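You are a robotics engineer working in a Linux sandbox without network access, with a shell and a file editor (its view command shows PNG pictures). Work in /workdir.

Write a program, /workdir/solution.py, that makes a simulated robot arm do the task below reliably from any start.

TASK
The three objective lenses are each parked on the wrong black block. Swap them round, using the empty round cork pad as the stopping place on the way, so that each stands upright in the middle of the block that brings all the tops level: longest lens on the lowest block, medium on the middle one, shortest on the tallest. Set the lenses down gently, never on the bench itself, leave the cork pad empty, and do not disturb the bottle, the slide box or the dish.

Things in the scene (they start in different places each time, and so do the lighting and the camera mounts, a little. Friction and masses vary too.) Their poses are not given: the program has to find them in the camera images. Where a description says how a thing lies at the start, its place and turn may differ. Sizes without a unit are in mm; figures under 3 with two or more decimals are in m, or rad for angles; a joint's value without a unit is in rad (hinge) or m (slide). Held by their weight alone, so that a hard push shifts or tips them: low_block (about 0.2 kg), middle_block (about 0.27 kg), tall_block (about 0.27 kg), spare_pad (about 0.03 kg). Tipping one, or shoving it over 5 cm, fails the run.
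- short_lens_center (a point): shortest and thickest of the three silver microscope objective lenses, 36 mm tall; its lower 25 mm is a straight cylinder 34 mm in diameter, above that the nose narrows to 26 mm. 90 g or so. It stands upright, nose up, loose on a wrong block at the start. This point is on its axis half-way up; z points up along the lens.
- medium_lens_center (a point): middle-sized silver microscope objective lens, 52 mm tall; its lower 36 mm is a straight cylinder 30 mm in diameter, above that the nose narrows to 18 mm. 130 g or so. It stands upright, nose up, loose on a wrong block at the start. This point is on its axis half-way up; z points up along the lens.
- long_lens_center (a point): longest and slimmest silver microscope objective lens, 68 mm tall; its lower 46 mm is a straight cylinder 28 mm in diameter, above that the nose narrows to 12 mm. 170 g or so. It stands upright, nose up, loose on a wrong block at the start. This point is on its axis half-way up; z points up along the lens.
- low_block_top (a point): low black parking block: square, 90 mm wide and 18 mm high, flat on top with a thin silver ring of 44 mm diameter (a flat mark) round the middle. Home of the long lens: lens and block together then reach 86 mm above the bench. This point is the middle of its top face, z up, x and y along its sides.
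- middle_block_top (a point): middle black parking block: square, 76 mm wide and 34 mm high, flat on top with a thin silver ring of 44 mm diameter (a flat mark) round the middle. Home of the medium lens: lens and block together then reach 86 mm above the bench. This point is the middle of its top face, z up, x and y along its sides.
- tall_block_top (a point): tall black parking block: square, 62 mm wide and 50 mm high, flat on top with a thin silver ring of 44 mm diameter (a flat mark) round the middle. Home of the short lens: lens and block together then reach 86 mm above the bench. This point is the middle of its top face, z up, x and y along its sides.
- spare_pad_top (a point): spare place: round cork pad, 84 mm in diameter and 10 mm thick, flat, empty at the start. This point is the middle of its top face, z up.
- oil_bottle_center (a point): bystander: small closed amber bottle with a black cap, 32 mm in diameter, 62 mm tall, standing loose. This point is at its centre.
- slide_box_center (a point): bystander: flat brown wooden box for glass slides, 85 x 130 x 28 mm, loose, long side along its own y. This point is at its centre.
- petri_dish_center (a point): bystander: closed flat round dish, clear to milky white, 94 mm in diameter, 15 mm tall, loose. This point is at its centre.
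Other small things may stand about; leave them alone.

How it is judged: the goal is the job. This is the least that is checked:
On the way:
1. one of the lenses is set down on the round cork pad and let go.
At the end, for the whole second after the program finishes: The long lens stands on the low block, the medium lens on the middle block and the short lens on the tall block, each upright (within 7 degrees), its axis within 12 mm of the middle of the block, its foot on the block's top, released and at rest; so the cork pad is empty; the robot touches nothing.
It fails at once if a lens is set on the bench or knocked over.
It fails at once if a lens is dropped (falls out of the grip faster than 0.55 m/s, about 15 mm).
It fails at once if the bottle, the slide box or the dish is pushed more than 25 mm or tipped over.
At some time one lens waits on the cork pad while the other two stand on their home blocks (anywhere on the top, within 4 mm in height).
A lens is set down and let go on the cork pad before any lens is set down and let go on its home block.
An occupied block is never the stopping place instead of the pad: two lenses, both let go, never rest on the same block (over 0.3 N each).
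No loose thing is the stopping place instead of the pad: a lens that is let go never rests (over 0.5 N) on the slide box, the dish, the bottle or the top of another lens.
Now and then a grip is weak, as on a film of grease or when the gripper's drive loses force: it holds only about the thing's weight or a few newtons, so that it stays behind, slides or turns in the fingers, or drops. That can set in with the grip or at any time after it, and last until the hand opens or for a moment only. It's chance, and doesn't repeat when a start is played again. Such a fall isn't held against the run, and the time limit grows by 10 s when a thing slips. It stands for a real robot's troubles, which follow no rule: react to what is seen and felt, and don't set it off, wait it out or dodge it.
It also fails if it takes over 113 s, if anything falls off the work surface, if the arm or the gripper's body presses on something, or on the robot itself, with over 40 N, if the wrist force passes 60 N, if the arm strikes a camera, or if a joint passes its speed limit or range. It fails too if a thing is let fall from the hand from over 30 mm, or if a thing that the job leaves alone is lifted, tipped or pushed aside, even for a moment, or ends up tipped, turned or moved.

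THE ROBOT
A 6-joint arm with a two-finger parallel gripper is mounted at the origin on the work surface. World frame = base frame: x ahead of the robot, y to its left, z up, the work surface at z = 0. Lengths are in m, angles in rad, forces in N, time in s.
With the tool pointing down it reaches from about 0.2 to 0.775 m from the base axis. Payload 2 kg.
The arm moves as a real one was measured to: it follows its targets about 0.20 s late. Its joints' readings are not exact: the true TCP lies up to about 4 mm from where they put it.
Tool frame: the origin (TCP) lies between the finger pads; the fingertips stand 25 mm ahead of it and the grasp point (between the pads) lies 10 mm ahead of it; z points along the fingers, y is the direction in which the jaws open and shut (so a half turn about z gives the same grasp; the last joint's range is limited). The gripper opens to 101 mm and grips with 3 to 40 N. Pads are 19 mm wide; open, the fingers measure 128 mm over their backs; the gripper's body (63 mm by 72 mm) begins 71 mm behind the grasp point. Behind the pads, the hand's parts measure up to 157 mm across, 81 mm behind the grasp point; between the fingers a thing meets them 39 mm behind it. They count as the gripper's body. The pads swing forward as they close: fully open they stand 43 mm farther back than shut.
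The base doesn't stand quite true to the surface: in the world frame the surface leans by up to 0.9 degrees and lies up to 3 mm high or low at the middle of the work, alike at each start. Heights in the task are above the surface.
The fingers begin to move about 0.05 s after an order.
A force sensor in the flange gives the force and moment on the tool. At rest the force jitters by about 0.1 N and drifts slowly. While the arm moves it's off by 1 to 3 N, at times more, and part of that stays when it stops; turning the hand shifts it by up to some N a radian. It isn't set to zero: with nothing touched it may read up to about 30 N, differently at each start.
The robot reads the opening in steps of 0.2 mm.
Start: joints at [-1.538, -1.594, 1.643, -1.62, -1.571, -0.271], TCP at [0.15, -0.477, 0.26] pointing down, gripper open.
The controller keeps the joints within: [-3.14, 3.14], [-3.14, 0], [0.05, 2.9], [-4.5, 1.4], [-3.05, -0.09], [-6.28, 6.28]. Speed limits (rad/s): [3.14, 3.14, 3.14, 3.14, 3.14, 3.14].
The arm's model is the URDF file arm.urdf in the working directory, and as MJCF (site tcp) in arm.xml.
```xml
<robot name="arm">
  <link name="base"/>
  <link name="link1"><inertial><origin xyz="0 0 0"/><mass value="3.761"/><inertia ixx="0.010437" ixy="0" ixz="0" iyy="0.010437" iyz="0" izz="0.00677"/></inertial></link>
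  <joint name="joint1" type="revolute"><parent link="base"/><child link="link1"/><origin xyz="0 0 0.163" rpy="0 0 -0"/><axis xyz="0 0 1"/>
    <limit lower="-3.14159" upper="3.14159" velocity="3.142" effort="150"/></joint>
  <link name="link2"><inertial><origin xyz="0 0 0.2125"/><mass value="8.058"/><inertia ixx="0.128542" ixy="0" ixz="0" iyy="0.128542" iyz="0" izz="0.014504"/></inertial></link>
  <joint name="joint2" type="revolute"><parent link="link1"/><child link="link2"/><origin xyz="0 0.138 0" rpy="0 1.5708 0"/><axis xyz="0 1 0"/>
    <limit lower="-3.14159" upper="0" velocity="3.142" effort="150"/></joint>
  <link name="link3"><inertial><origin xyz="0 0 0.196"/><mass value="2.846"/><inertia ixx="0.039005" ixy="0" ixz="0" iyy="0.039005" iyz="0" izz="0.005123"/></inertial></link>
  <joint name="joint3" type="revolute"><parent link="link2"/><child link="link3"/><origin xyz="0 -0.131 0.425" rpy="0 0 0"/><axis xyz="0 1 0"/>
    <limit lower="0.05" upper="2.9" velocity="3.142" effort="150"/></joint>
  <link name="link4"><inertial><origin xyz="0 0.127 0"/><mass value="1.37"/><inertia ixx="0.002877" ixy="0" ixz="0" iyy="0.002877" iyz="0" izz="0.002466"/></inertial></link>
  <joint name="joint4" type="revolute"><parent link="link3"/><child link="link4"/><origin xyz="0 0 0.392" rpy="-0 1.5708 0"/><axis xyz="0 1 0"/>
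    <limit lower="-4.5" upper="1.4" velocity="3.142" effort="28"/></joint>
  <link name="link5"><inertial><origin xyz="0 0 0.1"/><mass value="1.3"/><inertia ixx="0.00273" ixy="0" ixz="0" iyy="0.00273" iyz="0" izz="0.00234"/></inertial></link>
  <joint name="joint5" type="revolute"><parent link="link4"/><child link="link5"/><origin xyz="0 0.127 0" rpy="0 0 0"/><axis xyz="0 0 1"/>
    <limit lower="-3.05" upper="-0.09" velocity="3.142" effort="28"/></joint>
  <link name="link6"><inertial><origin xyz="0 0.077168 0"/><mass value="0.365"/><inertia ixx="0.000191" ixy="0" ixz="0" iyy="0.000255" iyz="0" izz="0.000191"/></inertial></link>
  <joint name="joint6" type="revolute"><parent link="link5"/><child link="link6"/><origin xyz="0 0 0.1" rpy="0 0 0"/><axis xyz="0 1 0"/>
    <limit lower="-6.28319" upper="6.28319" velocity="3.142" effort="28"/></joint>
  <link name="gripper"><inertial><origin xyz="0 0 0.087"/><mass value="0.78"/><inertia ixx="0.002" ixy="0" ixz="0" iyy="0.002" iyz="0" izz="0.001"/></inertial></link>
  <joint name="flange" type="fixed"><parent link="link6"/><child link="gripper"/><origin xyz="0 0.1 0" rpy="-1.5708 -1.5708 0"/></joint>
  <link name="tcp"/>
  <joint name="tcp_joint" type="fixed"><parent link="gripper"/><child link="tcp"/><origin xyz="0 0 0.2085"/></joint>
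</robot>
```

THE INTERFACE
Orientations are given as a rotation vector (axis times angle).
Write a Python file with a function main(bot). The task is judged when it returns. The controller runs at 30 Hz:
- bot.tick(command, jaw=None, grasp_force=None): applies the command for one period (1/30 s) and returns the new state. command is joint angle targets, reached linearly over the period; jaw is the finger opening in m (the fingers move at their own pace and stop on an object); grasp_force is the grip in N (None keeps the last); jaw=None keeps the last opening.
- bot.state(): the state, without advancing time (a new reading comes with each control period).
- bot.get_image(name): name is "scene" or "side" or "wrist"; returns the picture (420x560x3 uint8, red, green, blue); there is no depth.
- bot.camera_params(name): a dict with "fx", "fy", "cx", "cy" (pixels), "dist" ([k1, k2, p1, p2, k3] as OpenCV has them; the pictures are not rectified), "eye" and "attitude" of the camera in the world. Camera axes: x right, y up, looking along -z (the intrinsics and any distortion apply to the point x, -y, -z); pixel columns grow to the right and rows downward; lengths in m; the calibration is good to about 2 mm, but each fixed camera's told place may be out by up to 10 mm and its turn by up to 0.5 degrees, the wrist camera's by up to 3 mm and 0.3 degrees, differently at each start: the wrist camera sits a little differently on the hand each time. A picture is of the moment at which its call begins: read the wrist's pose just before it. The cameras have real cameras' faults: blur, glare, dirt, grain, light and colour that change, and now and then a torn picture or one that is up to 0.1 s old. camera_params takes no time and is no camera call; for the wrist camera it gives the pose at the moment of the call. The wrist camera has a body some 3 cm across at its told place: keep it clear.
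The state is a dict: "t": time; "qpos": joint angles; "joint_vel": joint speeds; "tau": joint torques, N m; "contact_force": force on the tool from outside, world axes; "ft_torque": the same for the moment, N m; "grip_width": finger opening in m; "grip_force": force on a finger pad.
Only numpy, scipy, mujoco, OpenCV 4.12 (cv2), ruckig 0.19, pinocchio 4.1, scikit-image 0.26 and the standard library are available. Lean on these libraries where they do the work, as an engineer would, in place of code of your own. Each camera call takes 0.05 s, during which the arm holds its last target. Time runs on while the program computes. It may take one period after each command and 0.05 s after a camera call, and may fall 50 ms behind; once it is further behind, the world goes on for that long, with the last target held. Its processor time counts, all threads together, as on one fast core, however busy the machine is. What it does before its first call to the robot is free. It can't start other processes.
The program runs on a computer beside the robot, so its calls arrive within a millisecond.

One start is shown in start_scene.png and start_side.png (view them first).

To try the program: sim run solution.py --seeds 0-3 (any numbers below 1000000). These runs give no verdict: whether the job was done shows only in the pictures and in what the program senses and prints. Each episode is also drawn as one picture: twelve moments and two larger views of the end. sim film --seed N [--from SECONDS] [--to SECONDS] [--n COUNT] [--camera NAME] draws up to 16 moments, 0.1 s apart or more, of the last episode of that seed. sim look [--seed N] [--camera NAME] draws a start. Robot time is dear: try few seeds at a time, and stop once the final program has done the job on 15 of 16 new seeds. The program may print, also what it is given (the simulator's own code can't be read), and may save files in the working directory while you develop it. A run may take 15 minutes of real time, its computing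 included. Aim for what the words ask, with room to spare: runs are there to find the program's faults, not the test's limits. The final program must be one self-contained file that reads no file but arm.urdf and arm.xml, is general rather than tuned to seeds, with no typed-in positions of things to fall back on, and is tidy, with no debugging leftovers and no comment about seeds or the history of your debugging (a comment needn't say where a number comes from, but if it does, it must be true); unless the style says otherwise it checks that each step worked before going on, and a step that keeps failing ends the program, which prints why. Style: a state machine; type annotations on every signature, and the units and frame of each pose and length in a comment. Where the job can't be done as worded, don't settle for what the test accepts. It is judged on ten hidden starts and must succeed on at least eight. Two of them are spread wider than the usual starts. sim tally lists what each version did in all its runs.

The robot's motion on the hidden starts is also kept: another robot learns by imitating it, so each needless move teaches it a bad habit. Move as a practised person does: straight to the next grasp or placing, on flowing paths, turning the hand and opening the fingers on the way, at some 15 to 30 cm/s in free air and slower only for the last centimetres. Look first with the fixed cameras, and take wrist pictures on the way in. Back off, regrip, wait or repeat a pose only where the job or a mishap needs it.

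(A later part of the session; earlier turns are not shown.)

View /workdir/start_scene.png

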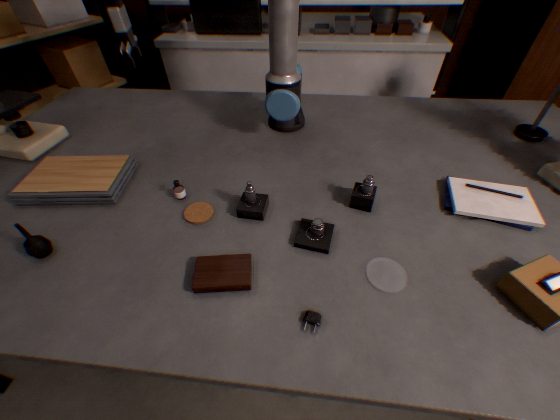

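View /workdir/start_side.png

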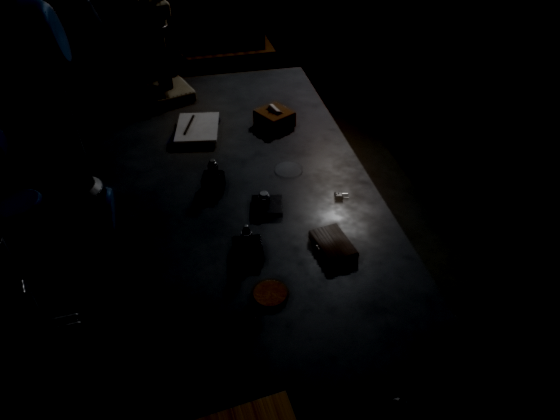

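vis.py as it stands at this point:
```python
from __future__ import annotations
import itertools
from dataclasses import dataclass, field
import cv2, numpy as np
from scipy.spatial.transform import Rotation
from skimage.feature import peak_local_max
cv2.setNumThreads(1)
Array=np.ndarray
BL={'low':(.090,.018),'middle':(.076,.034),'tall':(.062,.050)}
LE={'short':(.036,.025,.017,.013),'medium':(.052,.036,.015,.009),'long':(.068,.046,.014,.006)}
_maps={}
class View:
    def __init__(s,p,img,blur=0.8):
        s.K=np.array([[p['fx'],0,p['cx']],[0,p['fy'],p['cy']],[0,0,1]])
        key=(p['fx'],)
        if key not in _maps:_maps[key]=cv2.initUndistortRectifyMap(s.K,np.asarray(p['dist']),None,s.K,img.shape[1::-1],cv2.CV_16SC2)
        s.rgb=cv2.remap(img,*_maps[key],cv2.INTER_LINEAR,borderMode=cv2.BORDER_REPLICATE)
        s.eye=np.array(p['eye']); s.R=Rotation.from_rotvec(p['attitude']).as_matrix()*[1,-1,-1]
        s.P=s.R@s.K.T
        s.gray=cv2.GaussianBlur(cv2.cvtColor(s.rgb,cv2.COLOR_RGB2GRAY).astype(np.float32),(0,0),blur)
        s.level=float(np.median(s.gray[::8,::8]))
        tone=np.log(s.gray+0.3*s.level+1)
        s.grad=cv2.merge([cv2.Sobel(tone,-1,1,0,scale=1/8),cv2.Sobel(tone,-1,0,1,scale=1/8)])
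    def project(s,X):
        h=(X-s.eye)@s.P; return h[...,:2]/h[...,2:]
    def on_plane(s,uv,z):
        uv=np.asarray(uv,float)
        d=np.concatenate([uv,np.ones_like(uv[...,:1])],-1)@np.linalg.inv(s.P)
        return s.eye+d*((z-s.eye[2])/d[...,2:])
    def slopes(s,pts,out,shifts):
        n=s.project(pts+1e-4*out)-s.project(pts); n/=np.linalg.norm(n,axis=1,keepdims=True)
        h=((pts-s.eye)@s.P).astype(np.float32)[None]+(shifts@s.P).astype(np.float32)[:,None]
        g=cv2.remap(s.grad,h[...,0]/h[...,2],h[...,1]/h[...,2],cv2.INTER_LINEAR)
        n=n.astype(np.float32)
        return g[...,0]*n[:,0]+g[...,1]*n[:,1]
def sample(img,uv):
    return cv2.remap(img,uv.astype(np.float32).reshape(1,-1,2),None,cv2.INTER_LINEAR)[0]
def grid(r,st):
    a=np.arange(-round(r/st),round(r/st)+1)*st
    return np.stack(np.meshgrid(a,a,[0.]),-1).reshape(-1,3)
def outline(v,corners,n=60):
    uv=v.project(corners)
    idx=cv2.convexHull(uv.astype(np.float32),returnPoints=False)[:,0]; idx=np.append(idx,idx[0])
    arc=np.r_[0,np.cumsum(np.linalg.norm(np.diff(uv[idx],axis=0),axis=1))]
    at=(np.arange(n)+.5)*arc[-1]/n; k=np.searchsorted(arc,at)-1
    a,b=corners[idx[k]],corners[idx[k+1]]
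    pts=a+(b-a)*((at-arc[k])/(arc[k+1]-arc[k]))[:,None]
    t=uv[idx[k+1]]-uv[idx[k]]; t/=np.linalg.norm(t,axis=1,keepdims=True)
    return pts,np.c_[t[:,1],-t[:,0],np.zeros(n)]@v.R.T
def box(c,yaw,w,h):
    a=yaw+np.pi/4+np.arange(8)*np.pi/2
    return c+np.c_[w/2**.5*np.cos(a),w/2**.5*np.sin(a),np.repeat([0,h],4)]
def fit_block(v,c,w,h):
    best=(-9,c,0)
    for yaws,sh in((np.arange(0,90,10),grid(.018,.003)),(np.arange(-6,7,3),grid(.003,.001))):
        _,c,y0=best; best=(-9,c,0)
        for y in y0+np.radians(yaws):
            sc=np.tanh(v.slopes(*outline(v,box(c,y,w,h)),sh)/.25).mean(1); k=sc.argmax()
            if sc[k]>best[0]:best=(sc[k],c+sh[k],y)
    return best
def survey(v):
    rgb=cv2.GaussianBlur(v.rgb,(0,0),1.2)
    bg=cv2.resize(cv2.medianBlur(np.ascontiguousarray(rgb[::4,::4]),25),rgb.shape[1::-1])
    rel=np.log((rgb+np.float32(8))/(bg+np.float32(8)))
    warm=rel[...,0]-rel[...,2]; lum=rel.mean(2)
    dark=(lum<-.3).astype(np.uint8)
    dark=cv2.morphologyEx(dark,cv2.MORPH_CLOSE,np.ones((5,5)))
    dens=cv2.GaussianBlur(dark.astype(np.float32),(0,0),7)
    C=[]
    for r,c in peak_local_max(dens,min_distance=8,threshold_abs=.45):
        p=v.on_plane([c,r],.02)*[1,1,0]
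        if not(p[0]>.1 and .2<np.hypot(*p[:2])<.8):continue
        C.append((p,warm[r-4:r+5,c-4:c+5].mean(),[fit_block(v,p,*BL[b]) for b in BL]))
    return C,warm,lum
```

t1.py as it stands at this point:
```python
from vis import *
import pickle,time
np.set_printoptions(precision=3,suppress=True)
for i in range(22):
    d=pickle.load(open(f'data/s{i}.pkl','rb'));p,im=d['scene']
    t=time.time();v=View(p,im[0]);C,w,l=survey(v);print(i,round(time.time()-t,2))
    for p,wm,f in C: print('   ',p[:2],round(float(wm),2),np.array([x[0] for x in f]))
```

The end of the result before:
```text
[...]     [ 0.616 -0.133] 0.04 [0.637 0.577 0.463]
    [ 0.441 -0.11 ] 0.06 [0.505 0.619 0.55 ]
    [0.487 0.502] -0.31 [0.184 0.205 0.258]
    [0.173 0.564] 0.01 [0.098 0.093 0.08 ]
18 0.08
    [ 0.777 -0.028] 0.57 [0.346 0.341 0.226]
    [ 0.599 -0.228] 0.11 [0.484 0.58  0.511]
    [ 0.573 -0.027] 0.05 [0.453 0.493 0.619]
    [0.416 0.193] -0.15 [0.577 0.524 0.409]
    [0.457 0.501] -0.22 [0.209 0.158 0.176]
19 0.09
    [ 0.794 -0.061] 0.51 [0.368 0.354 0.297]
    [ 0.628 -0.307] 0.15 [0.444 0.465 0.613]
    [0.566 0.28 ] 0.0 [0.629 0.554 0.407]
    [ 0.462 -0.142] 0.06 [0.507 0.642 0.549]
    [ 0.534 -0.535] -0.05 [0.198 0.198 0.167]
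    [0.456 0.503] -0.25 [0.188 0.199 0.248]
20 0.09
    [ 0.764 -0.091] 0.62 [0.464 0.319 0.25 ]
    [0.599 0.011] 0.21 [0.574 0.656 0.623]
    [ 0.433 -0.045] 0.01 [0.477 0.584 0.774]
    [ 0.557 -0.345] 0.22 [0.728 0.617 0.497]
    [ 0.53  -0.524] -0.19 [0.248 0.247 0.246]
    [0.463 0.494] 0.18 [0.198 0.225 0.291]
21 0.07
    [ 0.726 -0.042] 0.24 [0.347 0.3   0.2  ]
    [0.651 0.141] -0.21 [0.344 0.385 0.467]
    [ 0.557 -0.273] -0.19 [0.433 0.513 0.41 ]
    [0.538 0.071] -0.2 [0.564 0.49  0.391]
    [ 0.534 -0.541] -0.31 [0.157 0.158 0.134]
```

```bash
cd /workdir; python - <<'E'
s=open('vis.py').read()
s=s.replace("""        s.grad=cv2.merge([cv2.Sobel(tone,-1,1,0,scale=1/8),cv2.Sobel(tone,-1,0,1,scale=1/8)])
""","""        gx,gy=cv2.Sobel(tone,-1,1,0,scale=1/8),cv2.Sobel(tone,-1,0,1,scale=1/8)
        mag=cv2.magnitude(gx,gy); top=cv2.dilate(mag,np.ones((3,3),np.uint8))+1e-4
        w=(mag/top)**2/(top+.03)
        s.grad=cv2.merge([gx*w,gy*w])
""")
s=s.replace("sc=np.tanh(v.slopes(*outline(v,box(c,y,w,h)),sh)/.25).mean(1)","""pts,out=outline(v,box(c,y,w,h))
            a,b=v.project(c+[[0,0,h],[0,0,h+.06]]); q=v.project(pts)-a; u=np.clip(q@(b-a)/((b-a)@(b-a)),0,1)
            keep=np.linalg.norm(q-u[:,None]*(b-a),axis=1)>.02*v.K[0,0]/np.linalg.norm(c-v.eye)
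            sc=v.slopes(pts[keep],out[keep],sh).mean(1)""").replace("blur=0.8","blur=0.6")
open('vis.py','w').write(s)
E
cat > t1.py <<'E'
from vis import *
import pickle,time
np.set_printoptions(precision=3,suppress=True)
for i in range(22):
    d=pickle.load(open(f'data/s{i}.pkl','rb'));p,im=d['scene']
    t=time.time();v=View(p,np.mean(im,0).astype(np.uint8));C,w,l=survey(v)
    S=np.array([[x[0] for x in f] for _,_,f in C])
    r=sorted([(S[list(q),[0,1,2]].sum(),q) for q in itertools.permutations(range(len(C)),3)])[::-1]
    print(i,round(r[0][0]-r[1][0],2),[S[k] for k in r[0][1]],np.delete(S,r[0][1],0).max().round(2),[C[k][2][j][1][:2] for j,k in enumerate(r[0][1])].__repr__().replace('array',''))
E
python t1.py | sed 's/array//g; s/, dtype=float32//g'
```

```text
0 0.12 [([0.521, 0.463, 0.246]), ([0.449, 0.619, 0.446]), ([0.301, 0.379, 0.555])] 0.47 [([ 0.727, -0.029]), ([0.528, 0.36 ]), ([ 0.545, -0.364])]
1 0.13 [([0.525, 0.486, 0.432]), ([0.416, 0.509, 0.439]), ([0.324, 0.473, 0.555])] 0.35 [([0.584, 0.339]), ([ 0.561, -0.083]), ([0.659, 0.147])]
2 0.0 [([0.468, 0.488, 0.266]), ([0.428, 0.485, 0.37 ]), ([0.294, 0.302, 0.452])] 0.46 [([ 0.749, -0.037]), ([ 0.474, -0.126]), ([ 0.621, -0.139])]
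3 0.09 [([0.504, 0.414, 0.41 ]), ([0.479, 0.52 , 0.344]), ([0.406, 0.379, 0.502])] 0.43 [([ 0.603, -0.008]), ([ 0.404, -0.149]), ([ 0.612, -0.237])]
4 0.11 [([0.57 , 0.403, 0.336]), ([0.424, 0.596, 0.492]), ([0.38 , 0.428, 0.592])] 0.46 [([0.488, 0.329]), ([ 0.587, -0.066]), ([ 0.531, -0.238])]
5 0.14 [([0.606, 0.503, 0.357]), ([0.33 , 0.481, 0.363]), ([0.37 , 0.466, 0.487])] 0.44 [([ 0.564, -0.088]), ([0.708, 0.084]), ([0.576, 0.328])]
6 0.07 [([0.419, 0.273, 0.194]), ([0.307, 0.505, 0.385]), ([0.364, 0.427, 0.512])] 0.39 [([ 0.765, -0.032]), ([0.603, 0.17 ]), ([ 0.584, -0.103])]
7 0.14 [([0.586, 0.533, 0.417]), ([0.41 , 0.547, 0.372]), ([0.352, 0.395, 0.556])] 0.45 [([ 0.561, -0.082]), ([0.529, 0.181]), ([0.395, 0.273])]
8 0.0 [([0.522, 0.426, 0.369]), ([0.449, 0.399, 0.316]), ([0.319, 0.38 , 0.524])] 0.42 [([ 0.438, -0.049]), ([ 0.716, -0.028]), ([ 0.639, -0.301])]
9 0.04 [([0.46 , 0.452, 0.281]), ([0.374, 0.526, 0.418]), ([0.344, 0.44 , 0.549])] 0.45 [([ 0.719, -0.028]), ([0.681, 0.178]), ([ 0.621, -0.299])]
10 0.08 [([0.54 , 0.491, 0.382]), ([0.536, 0.569, 0.4  ]), ([0.353, 0.428, 0.531])] 0.46 [([0.541, 0.002]), ([ 0.413, -0.095]), ([0.549, 0.248])]
11 0.02 [([0.568, 0.532, 0.393]), ([0.459, 0.44 , 0.43 ]), ([0.403, 0.414, 0.501])] 0.46 [([ 0.603, -0.059]), ([0.494, 0.219]), ([0.505, 0.023])]
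12 0.01 [([0.508, 0.455, 0.362]), ([0.476, 0.438, 0.294]), ([0.334, 0.367, 0.556])] 0.43 [([0.421, 0.397]), ([0.514, 0.073]), ([ 0.58 , -0.243])]
13 0.08 [([0.468, 0.447, 0.182]), ([0.36 , 0.479, 0.406]), ([0.409, 0.442, 0.506])] 0.39 [([ 0.727, -0.085]), ([0.699, 0.133]), ([ 0.59 , -0.126])]
14 0.04 [([0.548, 0.46 , 0.458]), ([0.442, 0.395, 0.368]), ([0.327, 0.363, 0.469])] 0.23 [([ 0.444, -0.158]), ([0.534, 0.027]), ([0.473, 0.266])]
15 0.01 [([0.468, 0.47 , 0.327]), ([0.474, 0.484, 0.422]), ([0.378, 0.446, 0.51 ])] 0.45 [([0.498, 0.405]), ([0.572, 0.005]), ([0.45 , 0.032])]
16 0.03 [([0.461, 0.479, 0.412]), ([0.441, 0.497, 0.35 ]), ([0.392, 0.386, 0.472])] 0.44 [([ 0.51 , -0.267]), ([ 0.508, -0.013]), ([0.589, 0.307])]
17 0.11 [([0.581, 0.513, 0.387]), ([0.447, 0.488, 0.439]), ([0.319, 0.392, 0.476])] 0.41 [([ 0.595, -0.138]), ([ 0.43 , -0.108]), ([0.61 , 0.214])]
18 0.02 [([0.406, 0.469, 0.44 ]), ([0.371, 0.483, 0.351]), ([0.447, 0.514, 0.573])] 0.42 [([ 0.585, -0.233]), ([0.399, 0.202]), ([ 0.57 , -0.014])]
19 0.05 [([0.451, 0.412, 0.33 ]), ([0.431, 0.562, 0.432]), ([0.431, 0.42 , 0.536])] 0.4 [([0.545, 0.282]), ([ 0.45 , -0.139]), ([ 0.621, -0.307])]
20 0.14 [([0.622, 0.462, 0.378]), ([0.41 , 0.485, 0.449]), ([0.325, 0.397, 0.587])] 0.49 [([ 0.536, -0.362]), ([0.59 , 0.015]), ([ 0.429, -0.037])]
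21 0.19 [([0.626, 0.463, 0.408]), ([0.435, 0.57 , 0.376]), ([0.371, 0.406, 0.484])] 0.44 [([0.518, 0.072]), ([ 0.547, -0.272]), ([0.649, 0.146])]
```

```bash
cd /workdir; cat > t2.py <<'E'
from vis import *
import pickle,time
rows=[]
for i in (8,11,12,14,16,18):
    d=pickle.load(open(f'data/s{i}.pkl','rb'));p,im=d['scene']
    v=View(p,np.mean(im,0).astype(np.uint8));C,w,l=survey(v)
    C=sorted([c for c in C if c[1]<.35],key=lambda c:-max(x[0] for x in c[2]))[:3]
    row=[]
    for p,_,f in C:
        u=v.project(p+[0,0,.03]).astype(int)-30
        cr=cv2.resize(v.rgb[u[1]:u[1]+60,u[0]:u[0]+60],None,fx=5,fy=5,interpolation=cv2.INTER_CUBIC)
        cr=np.clip(cr*(170/v.level),0,255).astype(np.uint8)
        for (s,c,y),b,col in zip(f,BL,((255,0,0),(0,255,0),(0,100,255))):
            for q in (v.project(outline(v,box(c,y,*BL[b]))[0])-u+.5)*5: cv2.circle(cr,tuple(q.astype(int)),1,col,-1)
        row.append(cr)
    rows.append(np.hstack(row))
cv2.imwrite('pics/t.png',np.vstack([np.hstack(rows[i:i+2]) for i in (0,2,4)])[...,::-1])
E
python t2.py
```

View /workdir/pics/t.png

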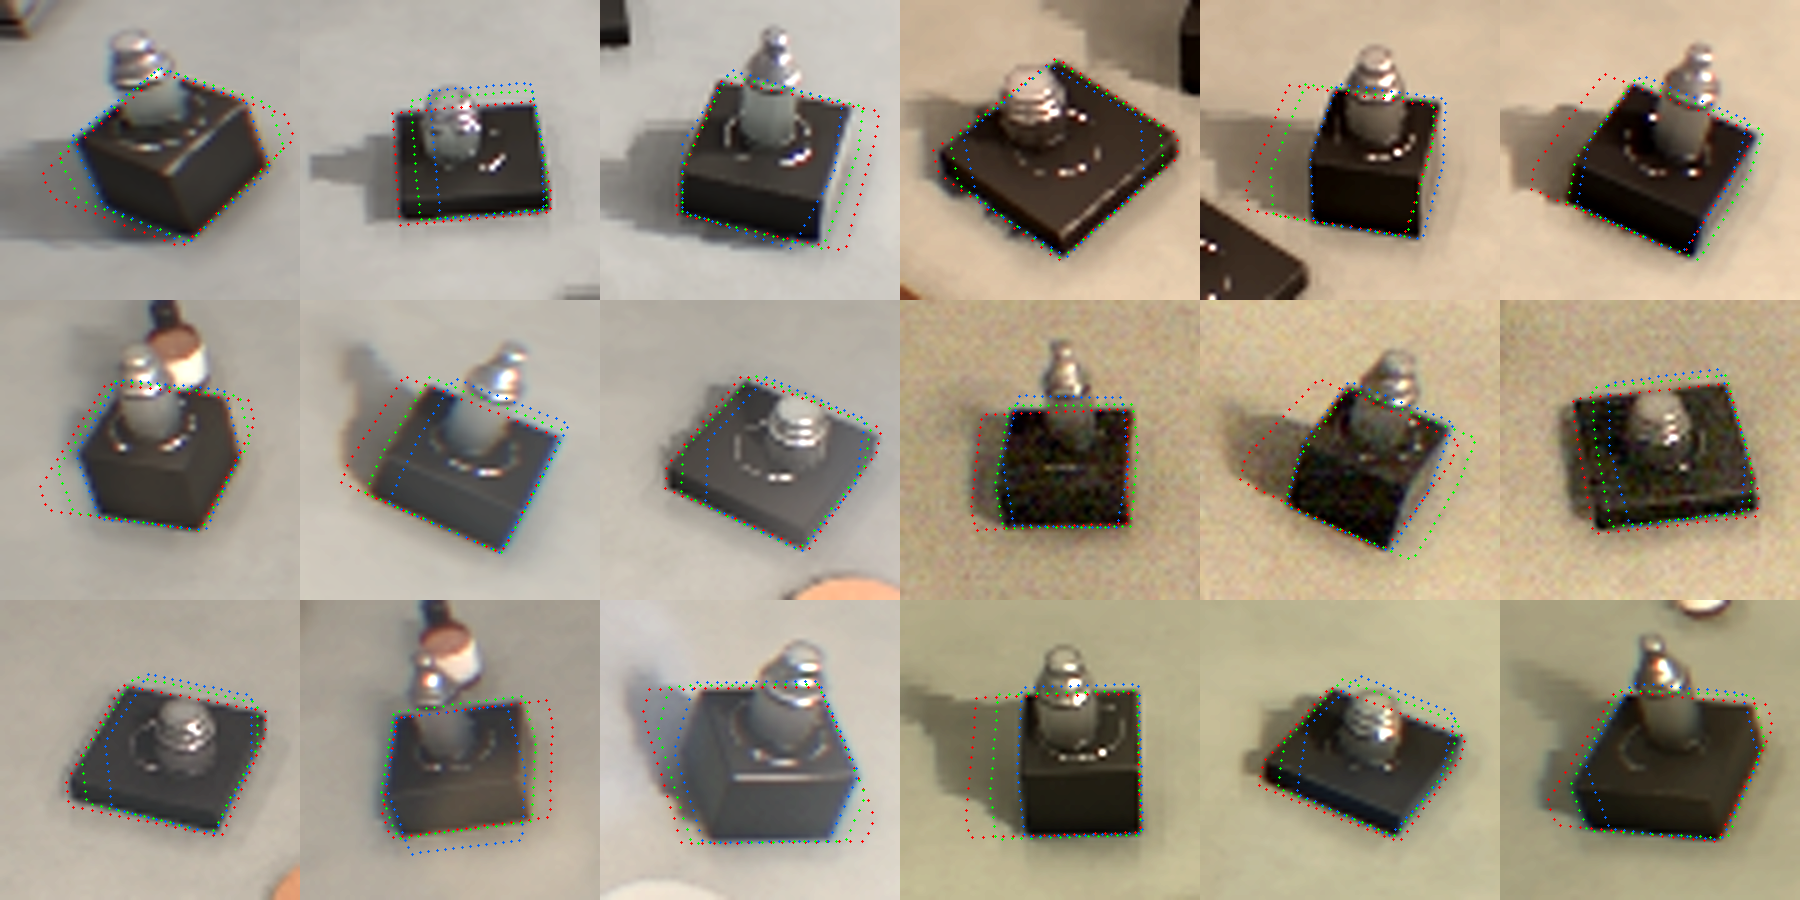

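```bash
cd /workdir; python - <<'E'
s=open('vis.py').read()
s=s.replace("tone=np.log(s.gray+0.3*s.level+1)","tone=(s.gray/s.level)**O['g']/O['g']")
s=s.replace("w=(mag/top)**2/(top+.03)","w=(mag/top)**O['p']/(top+O['f'])").replace("np.ones((3,3),np.uint8)","np.ones((O['k'],)*2,np.uint8)")
s=s.replace("_maps={}","_maps={}\nO=dict(g=1,p=2,f=.03,k=3,sh=0)").replace("box(c,y,w,h))\n","box(c,y,w-O['sh'],h-O['sh']/2))\n")
open('vis.py','w').write(s)
E
cat > t1.py <<'E'
from vis import *
import pickle,time
np.set_printoptions(precision=2,suppress=True,linewidth=200)
D=[pickle.load(open(f'data/s{i}.pkl','rb'))['scene'] for i in range(22)]
for o in [dict(g=g,p=p,f=f,k=k,sh=sh) for g in (.5,1,2) for p,k in ((0,5),(2,5)) for f in (.03,) for sh in (0,.002,.004)]:
  O.update(o);m=[];sc=[]
  for p,im in D:
    v=View(p,np.mean(im,0).astype(np.uint8));C,w,l=survey(v)
    C=[c for c in C if c[1]<.235 or (c[1]<.35 and c[0][0]<.7)]
    S=np.array([[x[0] for x in f] for _,_,f in C])
    r=sorted([(S[list(q),[0,1,2]].sum(),q) for q in itertools.permutations(range(len(C)),3)])[::-1]
    m.append(r[0][0]-r[1][0]);sc.append(r[0][0]/3)
  print(o,np.sort(m)[:6],np.mean(m).round(2),np.mean(sc).round(2))
E
python t1.py
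```

```text
{'g': 0.5, 'p': 0, 'f': 0.03, 'k': 5, 'sh': 0} [0.05 0.08 0.08 0.09 0.12 0.13] 0.19 0.67
{'g': 0.5, 'p': 0, 'f': 0.03, 'k': 5, 'sh': 0.002} [0.08 0.18 0.18 0.2  0.22 0.24] 0.28 0.73
{'g': 0.5, 'p': 0, 'f': 0.03, 'k': 5, 'sh': 0.004} [0.04 0.05 0.12 0.12 0.16 0.17] 0.25 0.71
{'g': 0.5, 'p': 2, 'f': 0.03, 'k': 5, 'sh': 0} [0.   0.01 0.02 0.03 0.04 0.05] 0.1 0.47
{'g': 0.5, 'p': 2, 'f': 0.03, 'k': 5, 'sh': 0.002} [0.06 0.07 0.08 0.09 0.14 0.17] 0.22 0.55
{'g': 0.5, 'p': 2, 'f': 0.03, 'k': 5, 'sh': 0.004} [0.04 0.06 0.07 0.1  0.12 0.13] 0.2 0.53
{'g': 1, 'p': 0, 'f': 0.03, 'k': 5, 'sh': 0} [0.09 0.11 0.15 0.17 0.18 0.18] 0.23 0.68
{'g': 1, 'p': 0, 'f': 0.03, 'k': 5, 'sh': 0.002} [0.1  0.11 0.16 0.17 0.23 0.23] 0.28 0.71
{'g': 1, 'p': 0, 'f': 0.03, 'k': 5, 'sh': 0.004} [0.   0.06 0.08 0.09 0.1  0.12] 0.21 0.66
{'g': 1, 'p': 2, 'f': 0.03, 'k': 5, 'sh': 0} [0.02 0.06 0.06 0.06 0.09 0.09] 0.16 0.5
{'g': 1, 'p': 2, 'f': 0.03, 'k': 5, 'sh': 0.002} [0.05 0.08 0.08 0.14 0.18 0.21] 0.24 0.55
{'g': 1, 'p': 2, 'f': 0.03, 'k': 5, 'sh': 0.004} [0.01 0.04 0.04 0.04 0.06 0.09] 0.16 0.49
{'g': 2, 'p': 0, 'f': 0.03, 'k': 5, 'sh': 0} [0.07 0.14 0.16 0.16 0.17 0.17] 0.22 0.63
{'g': 2, 'p': 0, 'f': 0.03, 'k': 5, 'sh': 0.002} [0.09 0.09 0.09 0.1  0.11 0.12] 0.21 0.62
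{'g': 2, 'p': 0, 'f': 0.03, 'k': 5, 'sh': 0.004} [0.   0.01 0.01 0.01 0.02 0.04] 0.11 0.54
{'g': 2, 'p': 2, 'f': 0.03, 'k': 5, 'sh': 0} [0.07 0.08 0.1  0.11 0.12 0.14] 0.18 0.47
{'g': 2, 'p': 2, 'f': 0.03, 'k': 5, 'sh': 0.002} [0.   0.03 0.04 0.06 0.06 0.07] 0.15 0.45
{'g': 2, 'p': 2, 'f': 0.03, 'k': 5, 'sh': 0.004} [0.   0.   0.01 0.02 0.02 0.02] 0.07 0.38
```

```bash
cd /workdir; sed -i "s/^O=dict.*/O=dict(g=.5,p=0,f=.03,k=5,sh=.002)/" vis.py; cp vis.py exp1.py; cat >> exp1.py <<'E'
import mujoco, ruckig, pickle, time
M=mujoco.MjModel.from_xml_path('arm.xml');Dd=mujoco.MjData(M)
def fk(q):
    Dd.qpos[:]=q;mujoco.mj_kinematics(M,Dd);return Dd.site_xpos[0].copy(),Dd.site_xmat[0].reshape(3,3).copy()
def ik(q,x):
    R=Rotation.from_euler('ZX',[x[3],np.pi]).as_matrix();J=np.zeros((6,6));q=q.copy()
    for _ in range(4):
        p,r=fk(q);mujoco.mj_comPos(M,Dd);mujoco.mj_jacSite(M,Dd,J[:3],J[3:],0)
        q+=np.linalg.solve(J,np.r_[x[:3]-p,Rotation.from_matrix(R@r.T).as_rotvec()])
    return q
def main(bot):
    p=bot.camera_params('scene');v=View(p,bot.get_image('scene'));C,w,l=survey(v)
    C=[c for c in C if c[1]<.3]
    S=np.array([[x[0] for x in f] for _,_,f in C])
    r=max([(S[list(q),[0,1,2]].sum(),q) for q in itertools.permutations(range(len(C)),3)])
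    B={b:C[k][2][j] for j,(b,k) in enumerate(zip(BL,r[1]))};print(B)
    q=bot.state()['qpos'].copy();P,R=fk(q);x=np.r_[P,np.arctan2(R[1,0],R[0,0])]
    log=[];pics=[]
    def tick(**k):
        nonlocal q
        q=ik(q,x);s=bot.tick(q,**k);log.append((x.copy(),fk(s['qpos'])[0],s));return s
    def snap(tag,n='wrist'):
        s=bot.state();p=bot.camera_params(n);pics.append((tag,p,bot.get_image(n),s))
    def go(g,vm=.25,tag=None,stop=None,**k):
        nonlocal x
        i=ruckig.InputParameter(4);i.current_position=x;i.target_position=g;i.max_velocity=[vm]*3+[1];i.max_acceleration=[.8]*3+[3];i.max_jerk=[5]*3+[20];i.synchronization=ruckig.Synchronization.Phase
        T=ruckig.Trajectory(4);ruckig.Ruckig(4).calculate(i,T)
        for n,t in enumerate(np.arange(0,T.duration+.4,1/30)):
            x=np.array(T.at_time(t)[0]);s=tick(**k)
            if tag and n%6==5:snap(tag)
            if stop and stop(s):return
    for b in sorted(B,key=lambda b:B[b][1][1]):
        c=B[b][1];y=np.arctan2(c[1],c[0]);h=BL[b][1]
        go(np.r_[c[:2],h+.14,y],jaw=.07);snap((b,'hi'))
        go(np.r_[c[:2],h+.10,y],tag=(b,'mv'));snap((b,'mid'))
        go(np.r_[c[:2],h+.06,y],vm=.08);snap((b,'lo'));snap((b,'scene'),'scene')
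        go(np.r_[c[:2],.16,y],tag=(b,'up'))
    for j in (.1,.07,.05,.03,0):
        for _ in range(30):tick(jaw=j,grasp_force=20)
        snap(('jaw',j))
    pickle.dump((B,log,pics),open(f'data/e1_{int(time.time()*1000)}.pkl','wb'))
E
sim run exp1.py --seeds 12-12; mv data/e1_1* data/e12.pkl; sim run exp1.py --seeds 20; mv data/e1_1* data/e20.pkl;  python - <<'E'
import pickle,cv2,numpy as np
for s in (12,20):
    B,log,pics=pickle.load(open(f'data/e{s}.pkl','rb'))
    im=[p[2] for p in pics if p[0][1] in('hi','mid','lo')]+[p[2] for p in pics if p[0][1] in (.05,.03,0)]
    cv2.imwrite(f'pics/t{s}.png',np.vstack([np.hstack(im[i:i+3]) for i in (0,3,6,9)])[...,::-1])
E
```

View /workdir/pics/t12.png

View /workdir/pics/t20.png

```text
seed 12: ran (25.93 s, 0.05 s of it while the program computed)
  peaks (forces smoothed over 0.04 s; joint_speed as a share of its limit): {'wrist_N': 0.87, 'joint_speed': 0.19}
  printed:
    {'low': (np.float32(0.7202489), array([0.50614491, 0.07149252, 0.        ]), np.float64(1.2217304763960306)), 'middle': (np.float32(0.7116594), array([0.43233204, 0.40105369, 0.        ]), np.float64(1.1693705988362006)), 'tall': (np.float32(0.7897916), array([ 0.58115364, -0.24282506,  0.        ]), np.float64(0.05235987755982989))}
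seed 12 drawn, picture: /workdir/pics/film_23_12.png
1 run
seed 20: ran (25.13 s, 0.05 s of it while the program computed)
  peaks (forces smoothed over 0.04 s; joint_speed as a share of its limit): {'wrist_N': 0.81, 'joint_speed': 0.21}
  printed:
    {'low': (np.float32(0.80753475), array([ 0.53697115, -0.36100053,  0.        ]), np.float64(0.0)), 'middle': (np.float32(0.63525385), array([0.59047804, 0.01671191, 0.        ]), np.float64(0.4712388980384689)), 'tall': (np.float32(0.79945916), array([ 0.42924151, -0.03775346,  0.        ]), np.float64(1.3439035240356336))}
seed 20 drawn, picture: /workdir/pics/film_24_20.png
1 run
```

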